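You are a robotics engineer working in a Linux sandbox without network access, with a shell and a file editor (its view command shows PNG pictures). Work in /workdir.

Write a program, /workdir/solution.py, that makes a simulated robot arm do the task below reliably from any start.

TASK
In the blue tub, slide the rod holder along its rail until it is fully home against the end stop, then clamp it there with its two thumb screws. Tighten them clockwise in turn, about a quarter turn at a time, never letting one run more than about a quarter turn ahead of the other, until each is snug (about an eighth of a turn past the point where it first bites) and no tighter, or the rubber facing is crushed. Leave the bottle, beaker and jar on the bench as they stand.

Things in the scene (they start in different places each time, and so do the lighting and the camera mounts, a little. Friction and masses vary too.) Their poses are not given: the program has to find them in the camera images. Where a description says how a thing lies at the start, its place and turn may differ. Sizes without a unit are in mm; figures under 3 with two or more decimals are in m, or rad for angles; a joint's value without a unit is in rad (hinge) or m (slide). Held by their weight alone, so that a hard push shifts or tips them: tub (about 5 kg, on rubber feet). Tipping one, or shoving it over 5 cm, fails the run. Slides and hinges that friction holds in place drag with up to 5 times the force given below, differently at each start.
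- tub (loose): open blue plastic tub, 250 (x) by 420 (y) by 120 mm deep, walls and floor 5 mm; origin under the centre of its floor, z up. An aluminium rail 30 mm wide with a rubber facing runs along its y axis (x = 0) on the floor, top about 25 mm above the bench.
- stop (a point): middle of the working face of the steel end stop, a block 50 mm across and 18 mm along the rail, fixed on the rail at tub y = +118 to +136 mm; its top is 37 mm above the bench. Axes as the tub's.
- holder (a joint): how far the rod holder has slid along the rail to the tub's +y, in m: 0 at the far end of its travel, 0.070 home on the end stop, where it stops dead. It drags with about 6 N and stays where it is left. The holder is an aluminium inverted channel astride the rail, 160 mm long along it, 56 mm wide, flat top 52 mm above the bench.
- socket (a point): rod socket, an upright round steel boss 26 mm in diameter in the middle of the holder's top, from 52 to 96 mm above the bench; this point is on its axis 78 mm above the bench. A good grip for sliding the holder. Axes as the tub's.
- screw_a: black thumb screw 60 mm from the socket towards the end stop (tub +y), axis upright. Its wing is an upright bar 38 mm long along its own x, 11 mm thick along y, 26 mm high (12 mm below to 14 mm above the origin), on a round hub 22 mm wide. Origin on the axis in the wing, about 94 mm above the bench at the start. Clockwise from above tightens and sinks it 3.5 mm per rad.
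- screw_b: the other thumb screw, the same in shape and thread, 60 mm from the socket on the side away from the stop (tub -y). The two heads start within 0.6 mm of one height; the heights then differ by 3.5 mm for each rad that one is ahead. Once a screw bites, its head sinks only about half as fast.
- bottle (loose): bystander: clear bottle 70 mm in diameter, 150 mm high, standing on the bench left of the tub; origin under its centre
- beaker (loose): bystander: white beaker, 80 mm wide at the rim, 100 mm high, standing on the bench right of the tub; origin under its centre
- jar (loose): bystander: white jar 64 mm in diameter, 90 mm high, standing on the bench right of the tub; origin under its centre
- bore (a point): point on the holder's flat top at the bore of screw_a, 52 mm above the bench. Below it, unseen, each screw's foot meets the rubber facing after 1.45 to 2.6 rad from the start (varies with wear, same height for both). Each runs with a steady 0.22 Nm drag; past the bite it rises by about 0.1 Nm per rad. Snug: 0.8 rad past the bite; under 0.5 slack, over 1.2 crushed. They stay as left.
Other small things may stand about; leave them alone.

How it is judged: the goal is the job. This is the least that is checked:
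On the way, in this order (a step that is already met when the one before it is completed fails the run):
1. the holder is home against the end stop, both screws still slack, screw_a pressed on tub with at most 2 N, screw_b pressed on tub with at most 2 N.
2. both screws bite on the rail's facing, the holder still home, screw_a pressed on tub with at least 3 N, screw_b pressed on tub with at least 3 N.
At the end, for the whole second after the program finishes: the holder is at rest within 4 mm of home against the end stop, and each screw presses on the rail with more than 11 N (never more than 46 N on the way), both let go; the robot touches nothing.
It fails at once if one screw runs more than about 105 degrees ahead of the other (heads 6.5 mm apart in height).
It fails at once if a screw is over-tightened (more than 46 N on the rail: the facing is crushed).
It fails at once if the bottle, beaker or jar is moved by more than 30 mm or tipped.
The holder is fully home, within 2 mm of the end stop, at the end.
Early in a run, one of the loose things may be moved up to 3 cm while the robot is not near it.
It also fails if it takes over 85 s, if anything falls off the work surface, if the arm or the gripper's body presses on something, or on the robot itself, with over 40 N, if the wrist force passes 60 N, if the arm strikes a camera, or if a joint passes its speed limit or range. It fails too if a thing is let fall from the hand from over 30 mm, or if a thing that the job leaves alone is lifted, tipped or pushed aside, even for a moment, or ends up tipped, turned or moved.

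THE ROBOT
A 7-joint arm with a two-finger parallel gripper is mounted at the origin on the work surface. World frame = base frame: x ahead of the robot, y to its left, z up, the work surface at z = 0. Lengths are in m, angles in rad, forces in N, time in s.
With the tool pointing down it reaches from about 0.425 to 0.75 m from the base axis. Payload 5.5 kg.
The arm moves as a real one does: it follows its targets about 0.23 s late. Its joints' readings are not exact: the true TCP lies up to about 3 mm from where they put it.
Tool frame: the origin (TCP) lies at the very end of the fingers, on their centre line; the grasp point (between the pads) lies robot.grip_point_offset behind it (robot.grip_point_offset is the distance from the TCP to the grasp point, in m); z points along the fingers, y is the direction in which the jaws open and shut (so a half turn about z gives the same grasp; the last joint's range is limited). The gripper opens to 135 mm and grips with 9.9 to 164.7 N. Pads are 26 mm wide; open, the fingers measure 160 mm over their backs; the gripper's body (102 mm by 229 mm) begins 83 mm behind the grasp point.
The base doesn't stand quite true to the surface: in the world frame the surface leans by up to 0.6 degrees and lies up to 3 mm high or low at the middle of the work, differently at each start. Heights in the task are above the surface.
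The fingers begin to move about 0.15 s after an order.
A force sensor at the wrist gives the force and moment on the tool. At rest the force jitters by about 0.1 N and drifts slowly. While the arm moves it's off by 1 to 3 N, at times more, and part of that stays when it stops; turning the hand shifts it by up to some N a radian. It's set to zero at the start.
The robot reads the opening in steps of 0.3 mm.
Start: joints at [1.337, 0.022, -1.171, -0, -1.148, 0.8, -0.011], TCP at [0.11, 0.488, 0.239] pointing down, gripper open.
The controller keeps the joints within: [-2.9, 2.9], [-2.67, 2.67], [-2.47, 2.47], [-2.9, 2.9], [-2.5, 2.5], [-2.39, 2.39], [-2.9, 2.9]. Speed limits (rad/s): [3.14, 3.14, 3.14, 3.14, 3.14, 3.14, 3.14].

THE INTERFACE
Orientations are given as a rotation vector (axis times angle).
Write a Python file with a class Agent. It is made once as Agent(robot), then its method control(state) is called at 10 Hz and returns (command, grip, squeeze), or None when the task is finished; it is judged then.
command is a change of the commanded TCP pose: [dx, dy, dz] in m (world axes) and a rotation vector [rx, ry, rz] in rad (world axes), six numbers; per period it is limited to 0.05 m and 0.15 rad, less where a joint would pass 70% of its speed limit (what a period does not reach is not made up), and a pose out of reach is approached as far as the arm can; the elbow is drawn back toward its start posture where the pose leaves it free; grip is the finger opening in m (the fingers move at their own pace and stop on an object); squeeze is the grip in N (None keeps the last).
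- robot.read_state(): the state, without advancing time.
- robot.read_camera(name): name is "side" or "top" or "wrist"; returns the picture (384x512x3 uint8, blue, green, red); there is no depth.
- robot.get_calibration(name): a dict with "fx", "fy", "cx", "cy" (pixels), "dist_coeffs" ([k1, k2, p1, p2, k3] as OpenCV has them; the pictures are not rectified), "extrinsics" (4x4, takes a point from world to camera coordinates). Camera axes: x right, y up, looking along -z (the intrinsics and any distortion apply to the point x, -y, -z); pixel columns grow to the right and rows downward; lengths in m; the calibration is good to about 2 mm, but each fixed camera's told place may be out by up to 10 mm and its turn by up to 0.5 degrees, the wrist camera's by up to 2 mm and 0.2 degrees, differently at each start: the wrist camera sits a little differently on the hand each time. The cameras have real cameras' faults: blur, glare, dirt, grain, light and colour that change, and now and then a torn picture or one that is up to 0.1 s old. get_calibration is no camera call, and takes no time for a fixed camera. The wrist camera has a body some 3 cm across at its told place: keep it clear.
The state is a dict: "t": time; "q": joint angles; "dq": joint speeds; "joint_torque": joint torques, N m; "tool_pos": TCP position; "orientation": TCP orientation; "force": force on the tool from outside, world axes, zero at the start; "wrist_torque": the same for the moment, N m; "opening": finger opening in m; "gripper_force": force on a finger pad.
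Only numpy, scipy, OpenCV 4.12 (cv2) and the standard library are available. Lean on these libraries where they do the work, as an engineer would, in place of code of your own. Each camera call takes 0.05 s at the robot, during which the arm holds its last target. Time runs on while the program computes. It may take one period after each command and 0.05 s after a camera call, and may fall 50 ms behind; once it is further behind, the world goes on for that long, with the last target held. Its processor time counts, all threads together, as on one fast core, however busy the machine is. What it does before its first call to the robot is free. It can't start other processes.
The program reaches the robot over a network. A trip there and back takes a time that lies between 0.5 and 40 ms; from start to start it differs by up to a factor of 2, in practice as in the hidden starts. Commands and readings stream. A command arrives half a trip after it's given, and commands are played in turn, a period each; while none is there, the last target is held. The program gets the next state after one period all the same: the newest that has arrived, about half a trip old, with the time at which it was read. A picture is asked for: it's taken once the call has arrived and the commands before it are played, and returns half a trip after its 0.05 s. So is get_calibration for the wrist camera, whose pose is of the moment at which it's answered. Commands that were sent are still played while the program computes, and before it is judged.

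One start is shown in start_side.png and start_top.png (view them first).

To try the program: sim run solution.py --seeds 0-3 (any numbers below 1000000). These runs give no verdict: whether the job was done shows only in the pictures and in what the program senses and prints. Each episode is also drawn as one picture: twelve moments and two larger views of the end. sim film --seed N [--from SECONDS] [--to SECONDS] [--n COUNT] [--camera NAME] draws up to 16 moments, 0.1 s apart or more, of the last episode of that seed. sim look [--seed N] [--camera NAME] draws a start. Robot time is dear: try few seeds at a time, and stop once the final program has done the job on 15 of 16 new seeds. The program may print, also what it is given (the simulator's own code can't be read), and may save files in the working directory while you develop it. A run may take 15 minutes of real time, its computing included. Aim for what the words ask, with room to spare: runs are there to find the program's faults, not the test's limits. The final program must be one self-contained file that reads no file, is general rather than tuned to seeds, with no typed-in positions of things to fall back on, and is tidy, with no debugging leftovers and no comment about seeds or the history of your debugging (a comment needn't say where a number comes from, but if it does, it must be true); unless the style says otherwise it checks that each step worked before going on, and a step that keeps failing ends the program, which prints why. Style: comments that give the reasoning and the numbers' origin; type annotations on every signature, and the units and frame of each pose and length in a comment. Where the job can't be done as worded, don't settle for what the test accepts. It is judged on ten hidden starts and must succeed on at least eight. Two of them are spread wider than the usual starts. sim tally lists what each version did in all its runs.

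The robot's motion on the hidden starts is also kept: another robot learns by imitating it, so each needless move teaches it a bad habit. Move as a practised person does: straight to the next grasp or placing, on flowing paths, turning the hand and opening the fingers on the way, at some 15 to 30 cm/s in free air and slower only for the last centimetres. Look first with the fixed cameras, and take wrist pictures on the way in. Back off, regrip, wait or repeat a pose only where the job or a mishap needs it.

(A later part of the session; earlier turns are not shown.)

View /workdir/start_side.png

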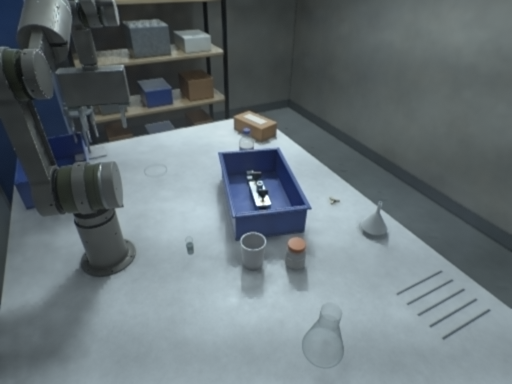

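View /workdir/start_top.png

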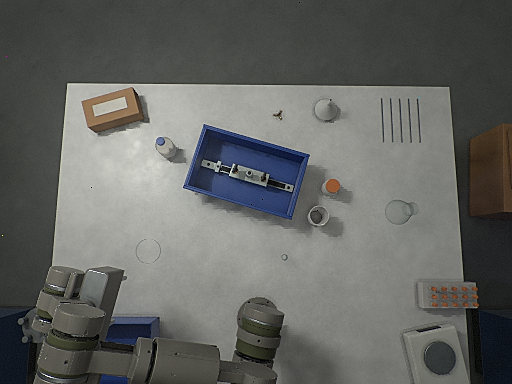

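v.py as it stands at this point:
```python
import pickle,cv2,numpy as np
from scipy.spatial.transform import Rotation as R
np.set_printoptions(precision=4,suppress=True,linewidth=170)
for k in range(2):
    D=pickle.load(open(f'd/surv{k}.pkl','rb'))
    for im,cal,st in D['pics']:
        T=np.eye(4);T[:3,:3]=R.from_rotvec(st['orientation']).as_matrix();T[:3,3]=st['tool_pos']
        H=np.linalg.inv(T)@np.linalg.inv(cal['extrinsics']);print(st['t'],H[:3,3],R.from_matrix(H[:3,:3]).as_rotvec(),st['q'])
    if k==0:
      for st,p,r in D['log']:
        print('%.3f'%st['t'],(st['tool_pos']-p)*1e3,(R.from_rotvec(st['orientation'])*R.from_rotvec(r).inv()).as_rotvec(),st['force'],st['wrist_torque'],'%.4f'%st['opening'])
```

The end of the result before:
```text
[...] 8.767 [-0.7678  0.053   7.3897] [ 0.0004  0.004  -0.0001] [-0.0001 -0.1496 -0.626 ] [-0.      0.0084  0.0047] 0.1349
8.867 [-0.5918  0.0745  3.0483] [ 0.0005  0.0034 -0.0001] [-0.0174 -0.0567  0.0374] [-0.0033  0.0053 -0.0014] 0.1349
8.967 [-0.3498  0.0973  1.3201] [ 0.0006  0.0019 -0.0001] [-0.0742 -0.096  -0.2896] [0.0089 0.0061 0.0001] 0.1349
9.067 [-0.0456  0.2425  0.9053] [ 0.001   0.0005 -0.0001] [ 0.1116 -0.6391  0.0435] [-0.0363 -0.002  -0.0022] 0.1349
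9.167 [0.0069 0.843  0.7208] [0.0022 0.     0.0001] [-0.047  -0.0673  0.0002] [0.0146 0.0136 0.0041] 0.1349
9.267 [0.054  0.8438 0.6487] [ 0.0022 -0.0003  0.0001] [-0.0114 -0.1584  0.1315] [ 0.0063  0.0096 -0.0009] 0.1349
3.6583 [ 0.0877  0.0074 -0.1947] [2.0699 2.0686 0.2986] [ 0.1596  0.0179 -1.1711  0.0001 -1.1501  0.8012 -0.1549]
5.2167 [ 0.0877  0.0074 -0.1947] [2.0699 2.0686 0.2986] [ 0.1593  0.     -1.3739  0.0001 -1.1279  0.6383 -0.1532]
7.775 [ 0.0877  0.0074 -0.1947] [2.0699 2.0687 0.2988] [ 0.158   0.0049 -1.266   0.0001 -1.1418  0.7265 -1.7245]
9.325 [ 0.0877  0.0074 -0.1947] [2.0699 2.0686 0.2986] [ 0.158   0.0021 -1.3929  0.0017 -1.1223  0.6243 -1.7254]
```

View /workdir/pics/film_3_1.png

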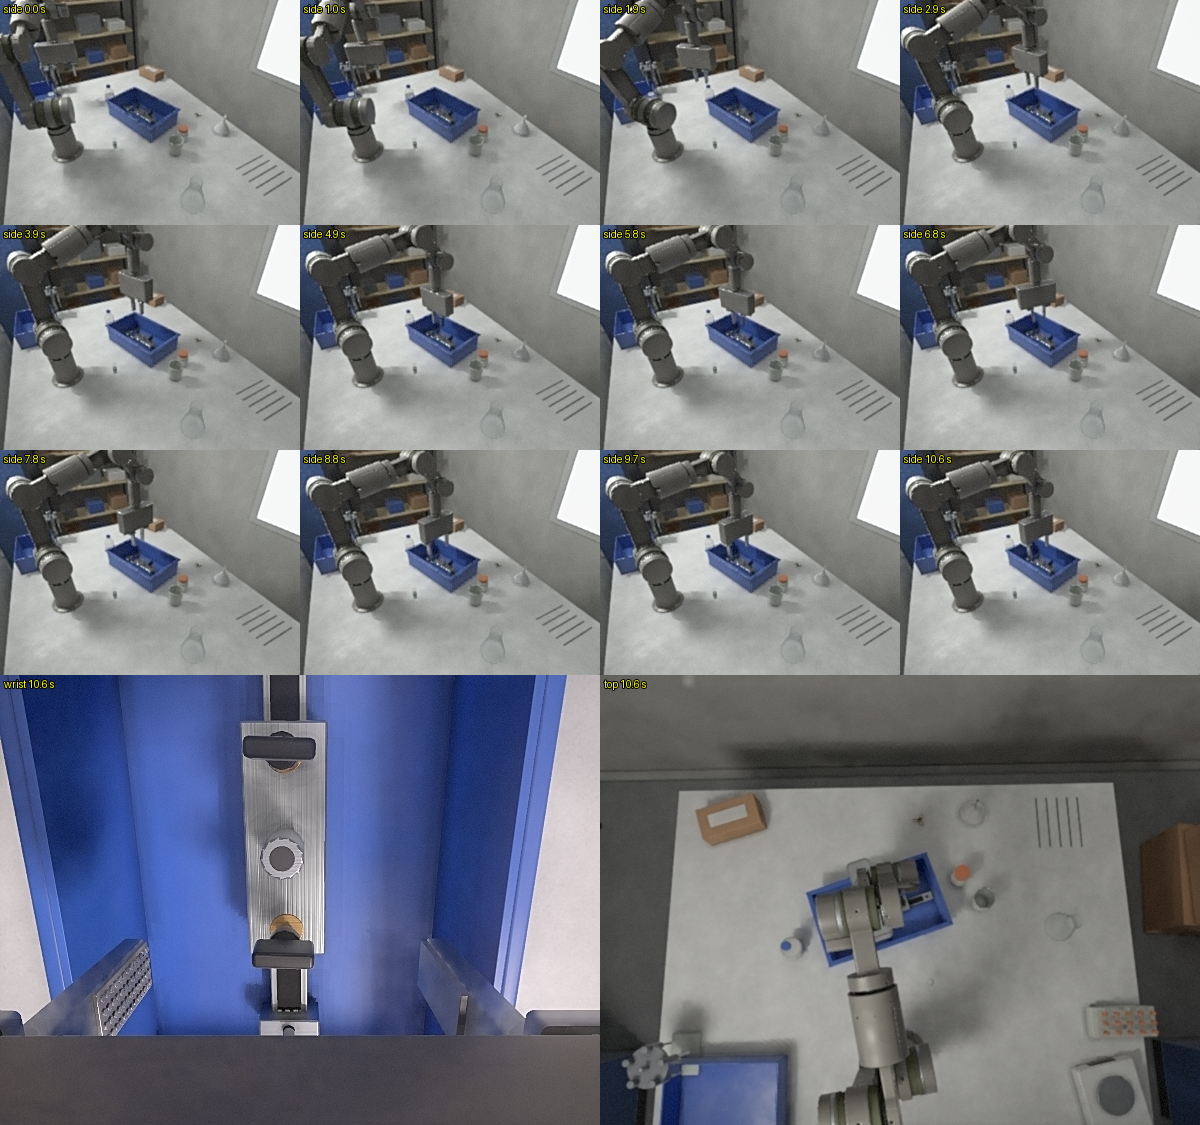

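```bash
cd /workdir; cat > vis.py <<'E'
from __future__ import annotations

from dataclasses import dataclass, replace
from typing import Any, Callable, Generator

import cv2
import numpy as np
from scipy.ndimage import map_coordinates
from scipy.optimize import least_squares
from scipy.spatial.transform import Rotation

Array = np.ndarray

# Sizes from the task description: m, tub frame (y along the rail to the stop, z above the bench).
TUB_SIZE, TUB_RIM_Z = (0.250, 0.420), 0.120
RAIL_HALF_WIDTH, RAIL_Z = 0.015, 0.025
STOP_Y, STOP_HALF_WIDTH, STOP_Z = (0.118, 0.136), 0.025, 0.037
HOLDER_HALF, HOLDER_Z, HOLDER_TRAVEL = (0.028, 0.080), 0.052, 0.070
HOME_Y = STOP_Y[0] - HOLDER_HALF[1]  # of the socket, with the holder home
SOCKET_RADIUS, SOCKET_TOP_Z = 0.013, 0.096
SCREW_Y = (0.060, -0.060)  # screws a and b, from the socket
WING_HALF, WING_TOP_Z, WING_HEIGHT = (0.019, 0.0055), 0.108, 0.026
# Sizes measured in wrist pictures, m.
SOCKET_HOLE_RADIUS = 0.007
RAIL_HALF_LENGTH = 0.200


def turn_z(angle: float) -> Array:
    """3x3 rotation by `angle` (rad) about z."""
    c, s = np.cos(angle), np.sin(angle)
    return np.array([[c, -s, 0.0], [s, c, 0.0], [0.0, 0.0, 1.0]])


def wrap(angle: float, period: float = 2 * np.pi) -> float:
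    """The equivalent of `angle` (rad) nearest to zero."""
    return (angle + period / 2) % period - period / 2


class View:
    """A picture and the camera model that goes with it."""

    def __init__(self, image: Array, calibration: dict[str, Any]) -> None:
        self.image = image
        self.matrix = np.array([[calibration["fx"], 0.0, calibration["cx"]],
                                [0.0, calibration["fy"], calibration["cy"]], [0.0, 0.0, 1.0]])
        self.distortion = np.asarray(calibration["dist_coeffs"], float)
        # World to camera, with OpenCV's camera axes (y down, looking along +z).
        self.extrinsics = np.diag([1.0, -1.0, -1.0, 1.0]) @ np.asarray(calibration["extrinsics"])

    def project(self, points: Array) -> Array:
        """Pixels (n, 2) of world points (n, 3; m). No distortion: the wrist lens has none."""
        seen = (points @ self.extrinsics[:3, :3].T + self.extrinsics[:3, 3]) @ self.matrix.T
        return seen[:, :2] / seen[:, 2:]

    def on_plane(self, pixels: Array, height: float) -> Array:
        """World points (n, 3; m) where the rays through `pixels` meet the plane z = height."""
        rays = cv2.undistortPoints(pixels.reshape(-1, 1, 2).astype(float), self.matrix, self.distortion)
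        pose = np.linalg.inv(self.extrinsics)
        rays = np.c_[rays.reshape(-1, 2), np.ones(len(rays))] @ pose[:3, :3].T
        return pose[:3, 3] + rays * ((height - pose[2, 3]) / rays[:, 2:])


@dataclass(frozen=True)
class Scene:
    """Where the tub and its parts are."""

    origin: Array  # of the tub: m, world
    yaw: float  # of the tub's x axis: rad, world
    socket_y: float = 0.0  # m, tub frame
    wings: tuple[float, float] = (0.0, 0.0)  # long axes of the wings: rad from the tub's x axis

    def to_world(self, points: Any) -> Array:
        """World coordinates of tub-frame points (m)."""
        return np.asarray(points) @ turn_z(self.yaw).T + self.origin


def find_tub(view: View) -> Scene | None:
    """The tub, good to a centimetre or two, as the blue rectangle of its size in the top picture."""
    blue, _, red = cv2.split(cv2.GaussianBlur(view.image, (0, 0), 1).astype(np.float32))
    blueness = (blue - red) / (blue + red + 20)
    # The outline includes the rim's lip: about 22 mm more than the told size each way.
    expected, best_error, best = np.add(TUB_SIZE, 0.022), 0.06, None
    for threshold in (0.08, 0.15, 0.25):  # glare and the light's colour shift the blue
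        mask = cv2.morphologyEx((blueness > threshold).astype(np.uint8), cv2.MORPH_OPEN, np.ones((3, 3)))
        for outline in cv2.findContours(mask, cv2.RETR_EXTERNAL, cv2.CHAIN_APPROX_NONE)[0]:
            if len(outline) < 150:
                continue
            rim = view.on_plane(outline, TUB_RIM_Z)[:, :2].astype(np.float32)
            centre, size, degrees = cv2.minAreaRect(rim)
            error = np.abs(np.sort(size) - expected).sum()
            if error < best_error:
                yaw = np.radians(degrees + (90 if size[0] > size[1] else 0))
                best_error, best = error, Scene(np.array([*centre, 0.0]), wrap(yaw, np.pi))
    return best


def plan_view(view: View, scene: Scene, height: float, half_size: tuple[int, int]) -> Array:
    """The plane z = height (m, tub frame) seen square on at 1 px/mm: columns tub x, rows tub y."""
    corners = np.array([[-1, -1], [1, -1], [1, 1], [-1, 1]]) * half_size
    pixels = view.project(scene.to_world(np.c_[corners * 1e-3, np.full(4, height)]))
    warp = cv2.getPerspectiveTransform(np.float32(pixels), np.float32(corners + half_size))
    return cv2.warpPerspective(view.image, warp, (2 * half_size[0] + 1, 2 * half_size[1] + 1),
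                               borderMode=cv2.BORDER_REPLICATE)
E
cat > v.py <<'E'
import pickle
from vis import *
out=[]
for k in range(2):
    D=pickle.load(open(f'd/surv{k}.pkl','rb'))
    sc=find_tub(View(*D['top']));print(sc)
    v=View(*D['pics'][0][:2])
    for z in (0.025,0.052,0.108):
        a=cv2.resize(plan_view(v,sc,z,(50,220)),None,fx=3,fy=3,interpolation=cv2.INTER_CUBIC)
        out.append(a)
cv2.imwrite('a.png',np.hstack(out))
E
python3 v.py
```

View /workdir/a.png

```text
Scene(origin=array([0.53958017, 0.06296501, 0.        ]), yaw=np.float64(-0.28990985205326325), socket_y=0.0, wings=(0.0, 0.0))
Scene(origin=array([0.49131811, 0.08442965, 0.        ]), yaw=np.float64(0.31281450216654383), socket_y=0.0, wings=(0.0, 0.0))
```

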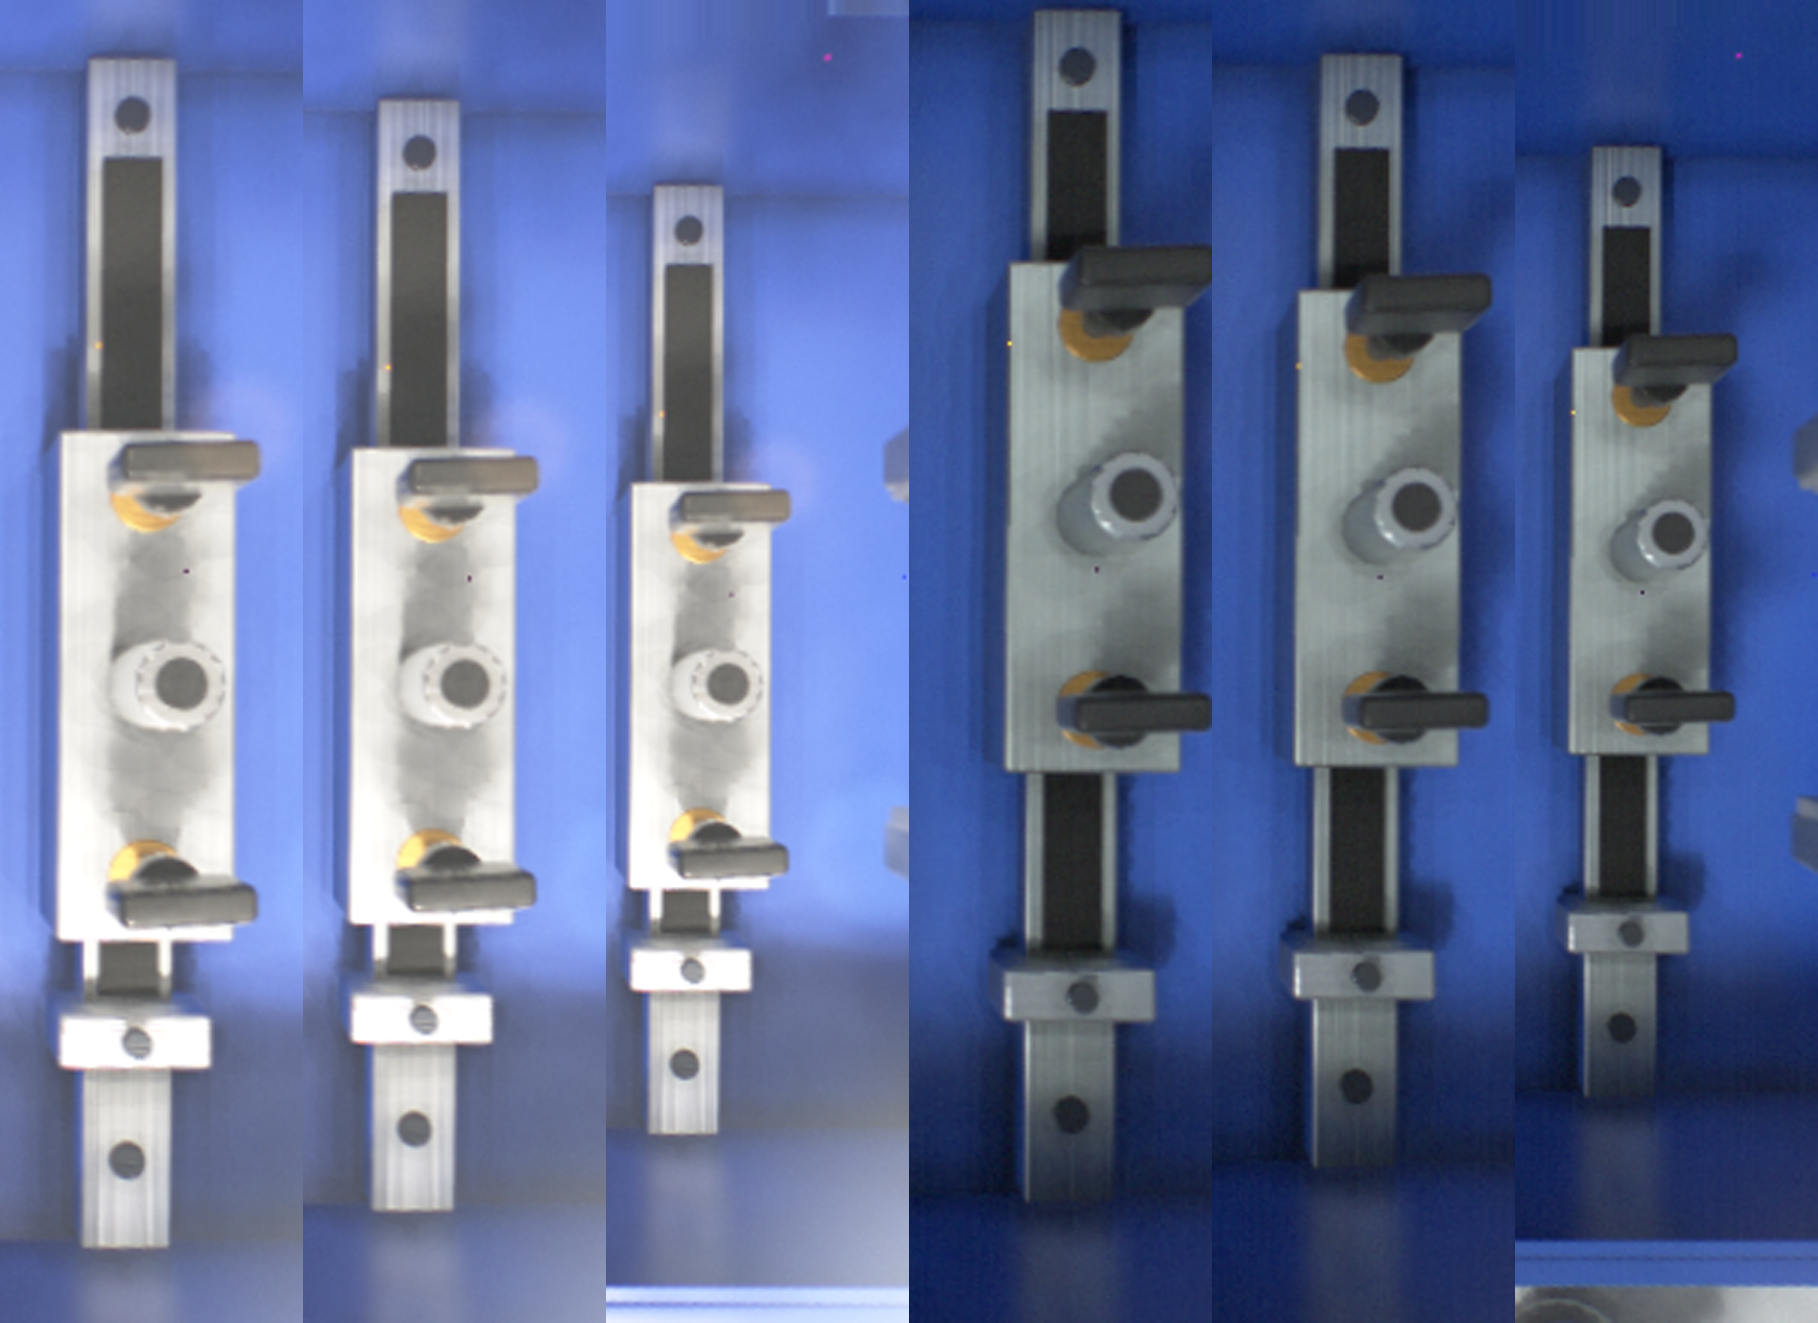

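```bash
cd /workdir; python3 - <<'E'
s=open('vis.py').read()
s=s.replace("RAIL_HALF_LENGTH = 0.200\n","""FACING_HALF_WIDTH, FACING_END_Y = 0.010, -0.165
BOLT_Y, BOLT_RADIUS, BOLT_Z = 0.175, 0.006, 0.026  # the dark bolts near the rail's ends
""")
s+='''

def straight_edge(start: tuple[float, float], end: tuple[float, float], z: float, count: int) -> Array:
    """Edge samples, rows (x, y, z, nx, ny) in m; the normal n points to the bright side, on the left."""
    along = np.subtract(end, start)
    points = start + np.outer((np.arange(count) + 0.5) / count, along)
    normal = np.array([-along[1], along[0]]) / np.linalg.norm(along)
    return np.c_[points, np.full(count, z), np.tile(normal, (count, 1))]


def dark_disc(y: float, z: float, radius: float, count: int) -> Array:
    """Edge samples (as in straight_edge) round a dark disc on the rail's centre line."""
    angles = np.arange(count) * 2 * np.pi / count
    normals = np.c_[np.cos(angles), np.sin(angles)]
    return np.c_[radius * normals + (0.0, y), np.full(count, z), normals]


def holder_edges() -> Array:
    """Edges that slide with the holder, y from the socket: its top and the socket's hole."""
    x, y = HOLDER_HALF
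    return np.vstack([straight_edge((x, -y), (x, y), HOLDER_Z, 30), straight_edge((-x, y), (-x, -y), HOLDER_Z, 30),
                      straight_edge((x, y), (-x, y), HOLDER_Z, 14), straight_edge((-x, -y), (x, -y), HOLDER_Z, 14),
                      dark_disc(0.0, SOCKET_TOP_Z, SOCKET_HOLE_RADIUS, 24)])


def rail_edges() -> Array:
    """Edges fixed in the tub that the holder never covers: stop, bolts, rail and facing ends."""
    x, (near, far) = STOP_HALF_WIDTH, STOP_Y
    r, f = RAIL_HALF_WIDTH, FACING_HALF_WIDTH
    return np.vstack([
        straight_edge((x, near), (x, far), STOP_Z, 5), straight_edge((-x, far), (-x, near), STOP_Z, 5),
        straight_edge((x, far), (r, far), STOP_Z, 3), straight_edge((-r, far), (-x, far), STOP_Z, 3),
        dark_disc(BOLT_Y, BOLT_Z, BOLT_RADIUS, 16), dark_disc(-BOLT_Y, BOLT_Z, BOLT_RADIUS, 16),
        straight_edge((r, 0.145), (r, 0.19), RAIL_Z, 8), straight_edge((-r, 0.19), (-r, 0.145), RAIL_Z, 8),
        straight_edge((r, -0.19), (r, -0.145), RAIL_Z, 8), straight_edge((-r, -0.145), (-r, -0.19), RAIL_Z, 8),
        straight_edge((f, FACING_END_Y), (-f, FACING_END_Y), RAIL_Z, 6)])


HOLDER_EDGES, RAIL_EDGES = holder_edges(), rail_edges()
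EDGES = np.vstack([HOLDER_EDGES, RAIL_EDGES])
ON_HOLDER = np.arange(len(EDGES)) < len(HOLDER_EDGES)


def log_channel(image: Array, channel: int) -> Array:
    """One colour channel, smoothed, on a log scale so that contrast doesn't depend on the light."""
    return np.log(cv2.GaussianBlur(image[..., channel].astype(np.float32), (0, 0), 0.8) + 30)


def contrast(picture: Array, pixels: Array, normals: Array) -> Array:
    """Rise of `picture` over 2 px along the unit `normals` at `pixels` (..., 2); 0 off the picture."""
    ahead, behind = (map_coordinates(picture, np.moveaxis(p[..., ::-1], -1, 0), order=1, cval=np.nan)
                     for p in (pixels + normals, pixels - normals))
    return np.nan_to_num(ahead - behind)


def edge_pixels(view: View, scene: Scene) -> tuple[Array, Array]:
    """Pixels and unit normals (n, 2) at which the model's edges should appear."""
    points = EDGES[:, :3] + np.outer(ON_HOLDER, (0.0, scene.socket_y, 0.0))
    pixels = view.project(scene.to_world(points))
    tangents = view.project(scene.to_world(points + 1e-4 * np.c_[EDGES[:, 4], -EDGES[:, 3], np.zeros(len(EDGES))])) - pixels
    normals = np.c_[tangents[:, 1], -tangents[:, 0]]
    return pixels, normals / np.linalg.norm(normals, axis=1, keepdims=True)


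def search_holder(view: View, guess: Scene) -> Scene:
    """Rough scene from a wrist picture, for a guess that is up to 5 cm and 7 degrees out."""
    half_x, half_y = (round(1e3 * half) for half in HOLDER_HALF)
    template = np.zeros((2 * half_y + 1, 2 * half_x + 1, 2), np.float32)  # gradient of a bright rectangle
    template[:, 0, 0], template[:, -1, 0], template[0, :, 1], template[-1, :, 1] = 1, -1, 2, -2
    reach = np.array([55, 90])  # mm; along the rail the holder's travel adds to the guess's error
    candidates = []
    for yaw in guess.yaw + np.radians(np.arange(-7.5, 8, 2.5)):
        turned = replace(guess, yaw=yaw)
        # In the red channel aluminium is bright; the blue tub and the rubber are dark.
        plan = log_channel(plan_view(view, turned, HOLDER_Z, (reach[0] + half_x, reach[1] + half_y)), 2)
        gradient = np.dstack([cv2.Sobel(plan, cv2.CV_32F, 1, 0), cv2.Sobel(plan, cv2.CV_32F, 0, 1)])
        gradient = cv2.GaussianBlur(np.tanh(gradient * 1.5), (0, 0), 1.2)
        _, score, _, corner = cv2.minMaxLoc(cv2.matchTemplate(gradient, template, cv2.TM_CCORR))
        candidates.append((score, yaw, turned.to_world([*(corner - reach) * 1e-3, 0.0])))
    _, yaw, socket = max(candidates, key=lambda candidate: candidate[0])

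    # The holder is symmetric: the stop, the bolts and the facing tell which way and how far it is from home.
    red = log_channel(view.image, 2)
    scenes = [Scene(socket - turn_z(way)[:, 1] * y, way, y) for way in (yaw, wrap(yaw + np.pi))
              for y in np.arange(HOME_Y - HOLDER_TRAVEL - 0.004, HOME_Y + 0.004, 0.0015)]
    return max(scenes, key=lambda scene: np.tanh(5 * contrast(red, *edge_pixels(view, scene))[~ON_HOLDER]).sum())


def fit_edges(view: View, start: Scene) -> tuple[Scene, float, float]:
    """Refine a scene on the picture's edges; also gives the shares of holder and rail edges that agree."""
    red = log_channel(view.image, 2)

    def unpack(p: Array) -> Scene:
        """Scene from changes in mm (x, y, z, slide) and 0.01 rad (yaw)."""
        return replace(start, origin=start.origin + 1e-3 * p[:3], socket_y=start.socket_y + 1e-3 * p[3],
                       yaw=start.yaw + 1e-2 * p[4])

    params = np.zeros(6)  # the last is how far (px) blur and bevels shift every edge to its bright side
    for reach in (6, 4, 2.5):  # px
        pixels, normals = edge_pixels(view, unpack(params))
        offsets = np.arange(-reach, reach + 0.1, 0.25)
        rise = contrast(red, pixels[:, None] + offsets[:, None] * normals[:, None], normals[:, None])
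        peak = rise.argmax(axis=1)
        found = (rise.max(axis=1) > 0.06) & (peak > 0) & (peak < len(offsets) - 1)
        seen = pixels + offsets[peak, None] * normals

        def misses(p: Array) -> Array:
            return ((seen - edge_pixels(view, unpack(p))[0]) * normals).sum(axis=1) - p[5]

        # The weak pull to the start only keeps the fit defined where edges are missing.
        params = least_squares(lambda p: np.r_[misses(p)[found], 0.02 * p], params, loss="cauchy",
                               f_scale=reach / 6, max_nfev=8).x
    agrees = found & (np.abs(misses(params)) < 1.0)
    fit_edges.dbg=(seen,agrees,params,misses(params),found)
    return unpack(params), agrees[ON_HOLDER].mean(), agrees[~ON_HOLDER].mean()


def wing_angle(view: View, scene: Scene, screw: int, sunk: float = 0.0) -> float:
    """Turn of a wing (rad from tub x) that best fits its dark outline; it has sunk by `sunk` (m)."""
    blue = log_channel(view.image, 0)  # here both the holder and the tub are brighter than the wing
    box = np.array([(x * WING_HALF[0], y * WING_HALF[1], WING_TOP_Z - sunk - z * WING_HEIGHT)
                    for x in (-1, 1) for y in (-1, 1) for z in (0, 1)])

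    def outline_score(angle: float) -> float:
        corners = box @ turn_z(angle).T + (0.0, scene.socket_y + SCREW_Y[screw], 0.0)
        hull = cv2.convexHull(np.float32(view.project(scene.to_world(corners))))[:, 0]
        sides = np.roll(hull, -1, axis=0) - hull
        lengths = np.linalg.norm(sides, axis=1)
        normals = (np.c_[sides[:, 1], -sides[:, 0]] / lengths[:, None])[:, None]
        pixels = hull[:, None] + np.linspace(0.1, 0.9, 12)[:, None] * sides[:, None]
        rise = np.mean([contrast(blue, pixels + shift * normals, normals) for shift in (-1.5, -0.5, 0.5)], axis=0)
        return np.tanh(4 * rise).mean(axis=1) @ lengths / lengths.sum()

    rough = max(np.radians(np.arange(-90, 90, 6)), key=outline_score)
    return max(rough + np.radians(np.arange(-5, 6)), key=outline_score)
'''
open('vis.py','w').write(s)
E
cat > v.py <<'E'
import pickle,time
from vis import *
np.set_printoptions(precision=2,suppress=True,linewidth=170)
out=[]
for k in range(2):
    D=pickle.load(open(f'd/surv{k}.pkl','rb'))
    sc=find_tub(View(*D['top']));print(sc)
    for i,p in enumerate(D['pics']):
        v=View(*p[:2]);t=time.process_time()
        s0=search_holder(v,sc) if i<2 else s1;t1=time.process_time()
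        s1,a,b=fit_edges(v,s0);t2=time.process_time()
        w=[np.degrees(wing_angle(v,s1,j)) for j in (0,1)];t3=time.process_time()
        seen,ag,par,mis,found=fit_edges.dbg
        print(s1.origin*1e3,'%.4f %.1f'%(s1.yaw,s1.socket_y*1e3),s1.to_world([0,s1.socket_y,0])*1e3,np.array([a,b]),par,np.array(w),np.array([t1-t,t2-t1,t3-t2]))
        g=np.cumsum([0,30,30,14,14,24,5,5,3,3,16,16,8,8,8,8,6]);print('    ',np.array([np.median(mis[x:y][found[x:y]]) if found[x:y].any() else np.nan for x,y in zip(g,g[1:])]))
        im=cv2.resize(v.image,None,fx=2,fy=2,interpolation=cv2.INTER_CUBIC)
        for q,o in zip(edge_pixels(v,s1)[0],ag): cv2.circle(im,tuple(int(c) for c in np.round(q*2+.5)),1,(0,255,0) if o else (0,0,255),-1)
        if i in(0,2): out.append(im[:620])
cv2.imwrite('a.png',np.vstack([np.hstack(out[:2]),np.hstack(out[2:])]))
E
python3 v.py
```

View /workdir/a.png

```text
Scene(origin=array([0.54, 0.06, 0.  ]), yaw=np.float64(-0.28990985205326325), socket_y=0.0, wings=(0.0, 0.0))
[530.87  57.23  -2.43] -0.2845 16.0 [535.37  72.62  -2.43] [0.93 0.85] [ 0.   -1.02 -2.43  1.03  0.54  0.09] [ 0. -4.] [0.06 0.02 0.02]
     [ 0.45  0.13 -0.55 -0.11  0.04 -0.17  0.37   nan   nan -0.12 -0.27 -0.05 -0.38  0.19 -0.37   nan]
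[530.85  57.26  -2.58] -0.2843 15.8 [535.3   72.47  -2.58] [0.75 0.78] [ 0.23 -3.68 -2.58  2.35  0.56  0.47] [ 1. -5.] [0.05 0.02 0.02]
     [ 0.08  0.33 -1.4   0.07  0.01  0.05  0.25   nan   nan -0.16 -0.48  0.29 -0.74  0.13 -0.84   nan]
[527.62  62.1   -6.3 ] -0.2818 14.5 [531.66  76.04  -6.3 ] [0.79 0.33] [-3.23  4.84 -3.73 -1.33  0.25  0.29] [-24.  -2.] [0.   0.02 0.02]
     [ 0.25  0.2  -1.71 -1.22 -0.23 -0.68 -0.13   nan   nan -0.07   nan -0.07 -0.25   nan   nan   nan]
[527.82  61.78  -5.06] -0.2836 14.1 [531.76  75.3   -5.06] [0.75 0.  ] [ 0.19 -0.31  1.24 -0.44 -0.18  0.77] [-24.  -2.] [0.   0.02 0.02]
     [ 0.04  0.02  0.37 -0.25 -0.87   nan  1.42   nan   nan   nan   nan   nan   nan   nan   nan   nan]
Scene(origin=array([0.49, 0.08, 0.  ]), yaw=np.float64(0.31281450216654383), socket_y=0.0, wings=(0.0, 0.0))
[503.47  63.54  -1.43] 0.3191 -21.2 [510.11  43.45  -1.43] [0.86 0.7 ] [ 0.01  0.41 -1.43 -0.16  0.63  0.23] [  1. -10.] [0.06 0.03 0.03]
     [ 0.27  0.41 -0.08  0.01 -0.23  0.69 -0.03   nan   nan -0.27 -0.31  0.08 -1.29  0.2  -0.41   nan]
[503.06  63.92  -1.45] 0.3190 -21.3 [509.75  43.67  -1.45] [0.72 0.58] [-0.09 -0.16 -1.45 -0.33  0.62  0.64] [ 2. -5.] [0.05 0.03 0.02]
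     [-0.1   0.6  -0.12  0.24 -0.54  0.22 -1.01   nan   nan -0.61 -0.26  0.24 -1.55  0.22 -0.76   nan]
[500.38  67.53  -3.3 ] 0.3232 -22.4 [507.48  46.32  -3.3 ] [0.89 0.43] [-2.68  3.61 -1.86 -1.04  0.42  0.22] [-81.  -2.] [0.   0.02 0.02]
     [ 0.32  0.03 -0.14 -0.3   0.    0.27  0.32   nan   nan -0.1    nan -0.49 -0.93   nan   nan   nan]
[500.14  68.97  -4.54] 0.3228 -23.7 [507.67  46.47  -4.54] [0.88 0.16] [-0.23  1.44 -1.24 -1.36 -0.04  0.43] [-2. -3.] [0.   0.02 0.02]
     [ 0.23 -0.03  0.21 -0.93 -0.09 -0.11 -0.26  0.1  -0.15   nan   nan   nan   nan   nan   nan   nan]
```

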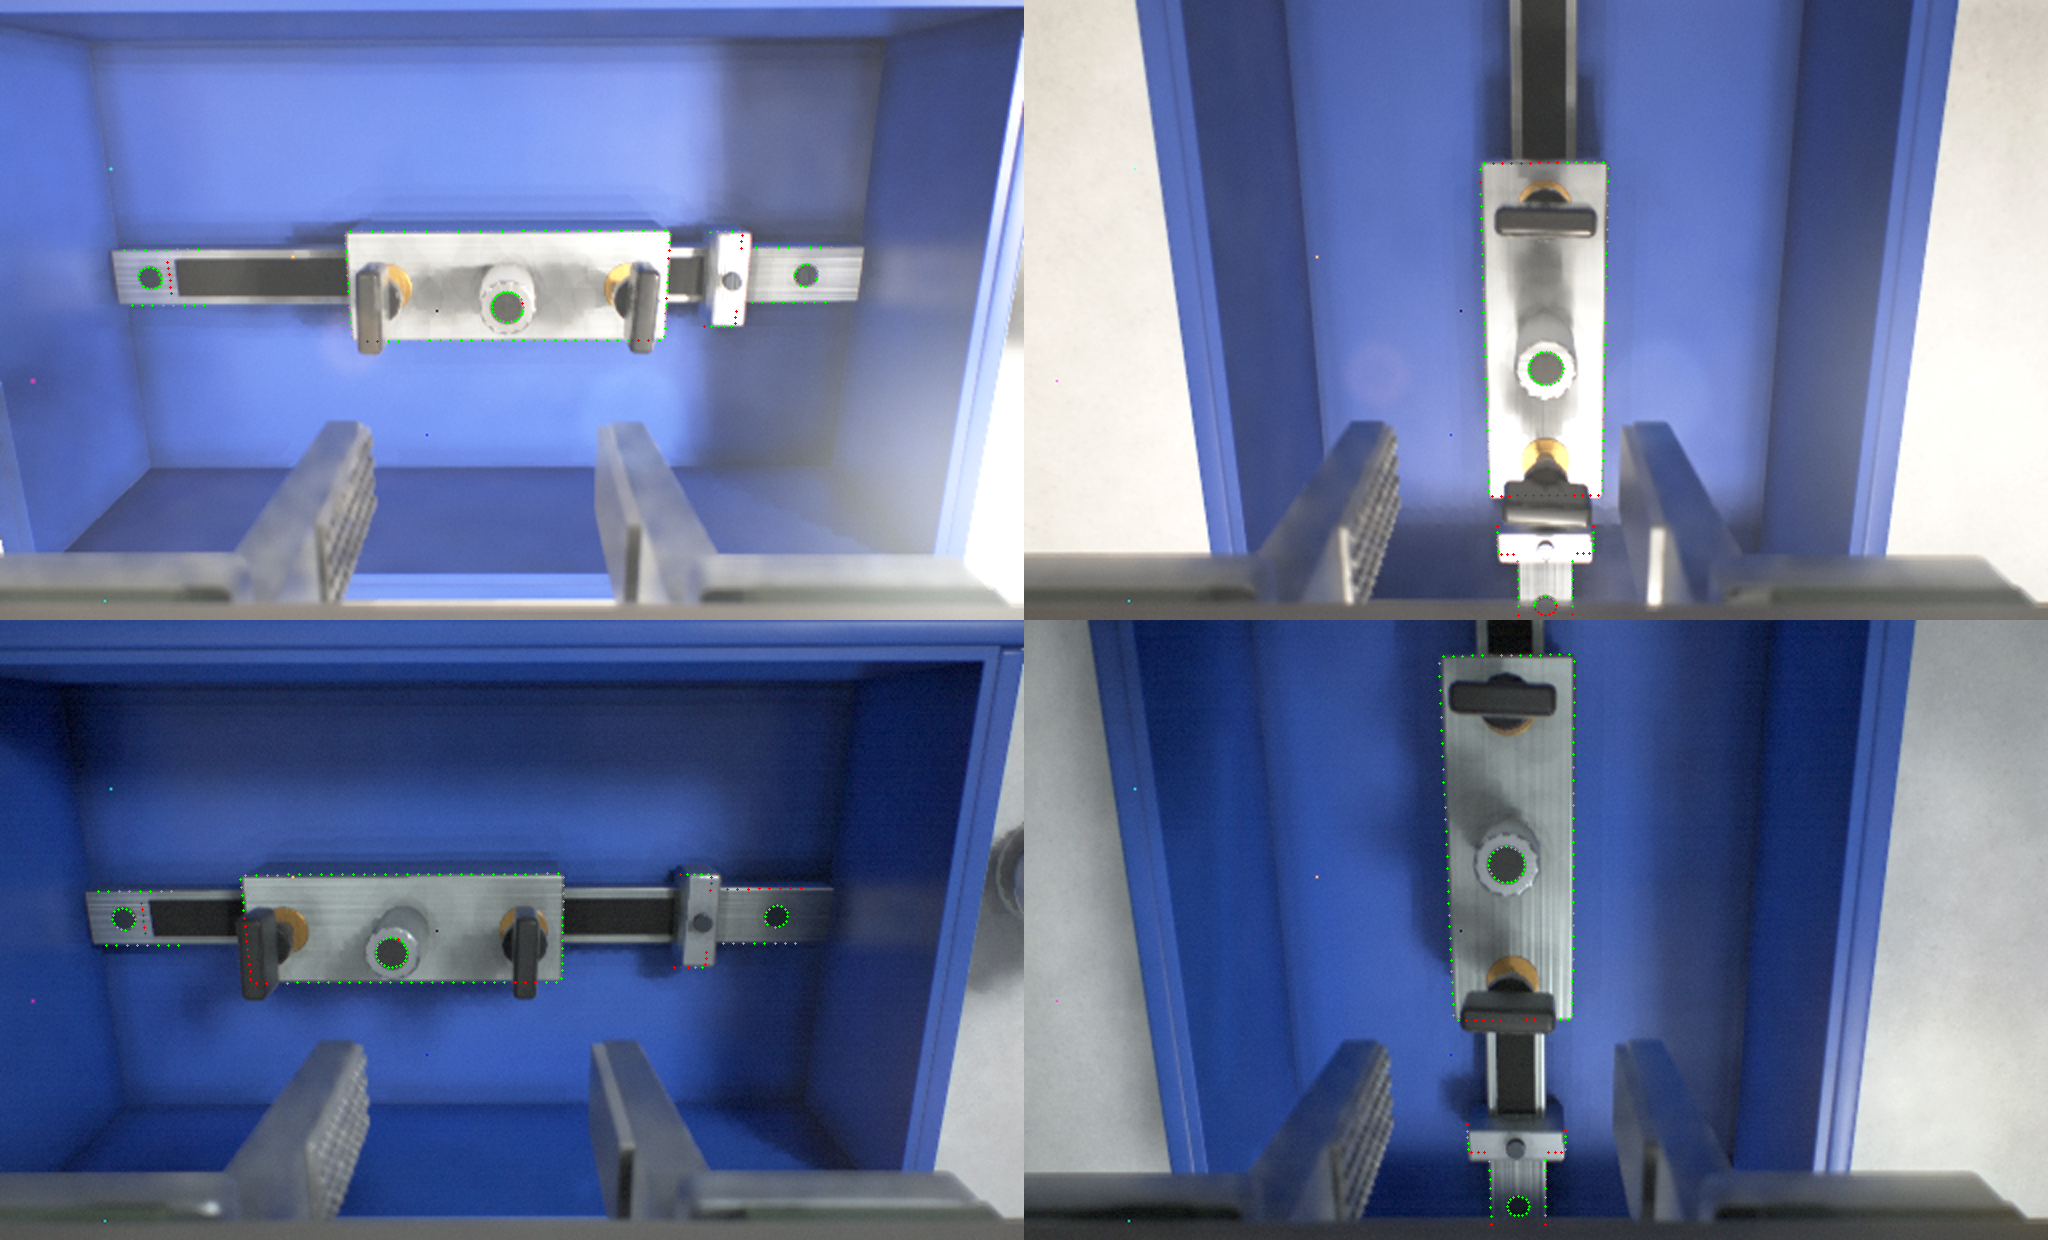

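```bash
cd /workdir; sed -i 's/^BOLT_Y, BOLT_RADIUS, BOLT_Z = 0.175,/BOLT_Y, BOLT_RADIUS, BOLT_Z = (0.170, -0.180),/; s/dark_disc(BOLT_Y,/dark_disc(BOLT_Y[0],/; s/dark_disc(-BOLT_Y,/dark_disc(BOLT_Y[1],/' vis.py; python3 v.py
cat > v2.py <<'E'
import pickle,time
from vis import *
out=[]
for k in range(2):
    D=pickle.load(open(f'd/surv{k}.pkl','rb'))
    im,cal,st=D['pics'][2];v=View(im,cal)
    Rm=Rotation.from_rotvec(st['orientation']).as_matrix();o=st['opening']/2
    big=cv2.resize(im[190:310,130:360],None,fx=8,fy=8,interpolation=cv2.INTER_CUBIC)
    for y in(-o,o):
      for x in(-.013,.013):
        for z in(0,-.023):
            q=v.project((Rm@[x,y,z]+st['tool_pos'])[None])[0]
            cv2.circle(big,tuple(int(c) for c in (q-[130,190])*8+3.5),4,(0,0,255),-1)
    out.append(big[:700])
cv2.imwrite('a.png',np.vstack(out))
E
python3 v2.py
```

View /workdir/a.png

```text
Scene(origin=array([0.54, 0.06, 0.  ]), yaw=np.float64(-0.28990985205326325), socket_y=0.0, wings=(0.0, 0.0))
[532.07  61.85  -1.76] -0.2843 11.2 [535.21  72.62  -1.76] [0.94 1.  ] [-0.09 -0.72 -1.76  0.71  0.56  0.19] [-1. -4.] [0.11 0.03 0.02]
     [ 0.45  0.06 -0.46  0.1   0.05 -0.18  0.31  0.04 -0.21 -0.2  -0.57  0.19 -0.31  0.09 -0.46  0.38]
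[531.89  61.76  -1.52] -0.2842 11.3 [535.07  72.64  -1.52] [0.77 0.9 ] [ 0.84 -0.62 -1.52 -0.66  0.57  0.55] [ 2. -5.] [0.07 0.06 0.02]
     [ 0.25  0.44 -0.86  0.26 -0.11 -0.    0.44 -0.11 -0.61 -0.5  -0.68  0.24 -0.82 -0.01 -0.81  0.34]
[529.17  67.34  -6.33] -0.2814 9.1 [531.7   76.08  -6.33] [0.78 0.36] [-2.72  5.58 -4.81 -2.23  0.27  0.26] [-24.  -2.] [0.   0.04 0.03]
     [ 0.31  0.17 -1.87 -1.18 -0.19 -0.59 -0.   -0.07 -1.1   0.13   nan -0.1  -0.21   nan   nan   nan]
[529.3   66.93  -5.05] -0.2832 8.7 [531.74  75.31  -5.05] [0.75 0.  ] [ 0.13 -0.4   1.28 -0.37 -0.18  0.75] [-24.  -2.] [0.   0.04 0.03]
     [ 0.21  0.04  0.32 -0.22 -0.88   nan   nan   nan   nan   nan   nan   nan   nan   nan   nan   nan]
Scene(origin=array([0.49, 0.08, 0.  ]), yaw=np.float64(0.31281450216654383), socket_y=0.0, wings=(0.0, 0.0))
[501.81  68.23  -1.02] 0.3196 -26.2 [510.04  43.39  -1.02] [0.84 0.85] [-0.26  0.82 -1.02 -0.67  0.68  0.28] [  1. -10.] [0.07 0.03 0.02]
     [ 0.22  0.35 -0.1  -0.1  -0.22  0.23 -0.04 -0.02 -0.02 -0.52 -0.28 -0.02 -1.29  0.2  -0.51  0.26]
[501.44  68.5   -1.19] 0.3192 -26.1 [509.64  43.68  -1.19] [0.72 0.73] [-0.33  0.13 -1.19 -0.64  0.64  0.67] [ 2. -5.] [0.05 0.02 0.02]
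     [ 0.06  0.58  0.07  0.52 -0.66 -0.05 -1.06 -0.42  0.37 -0.54 -0.31 -0.02 -1.46  0.17 -0.76  0.63]
[498.62  72.77  -3.75] 0.3233 -27.8 [507.47  46.37  -3.75] [0.89 0.51] [-2.82  4.27 -2.57 -1.7   0.41  0.19] [-4. -2.] [0.   0.02 0.02]
     [ 0.32  0.04 -0.15 -0.47  0.03  0.02 -0.14 -0.65 -0.16  0.03   nan -0.49 -0.89   nan   nan   nan]
[500.15  68.88  -4.37] 0.3231 -23.7 [507.66  46.42  -4.37] [0.88 0.16] [ 1.52 -3.89 -0.62  4.16 -0.02  0.45] [-2. -4.] [0.   0.02 0.02]
     [ 0.15 -0.06  0.2  -0.84 -0.1  -0.05 -0.21  0.12 -0.16   nan   nan   nan   nan   nan   nan   nan]
```

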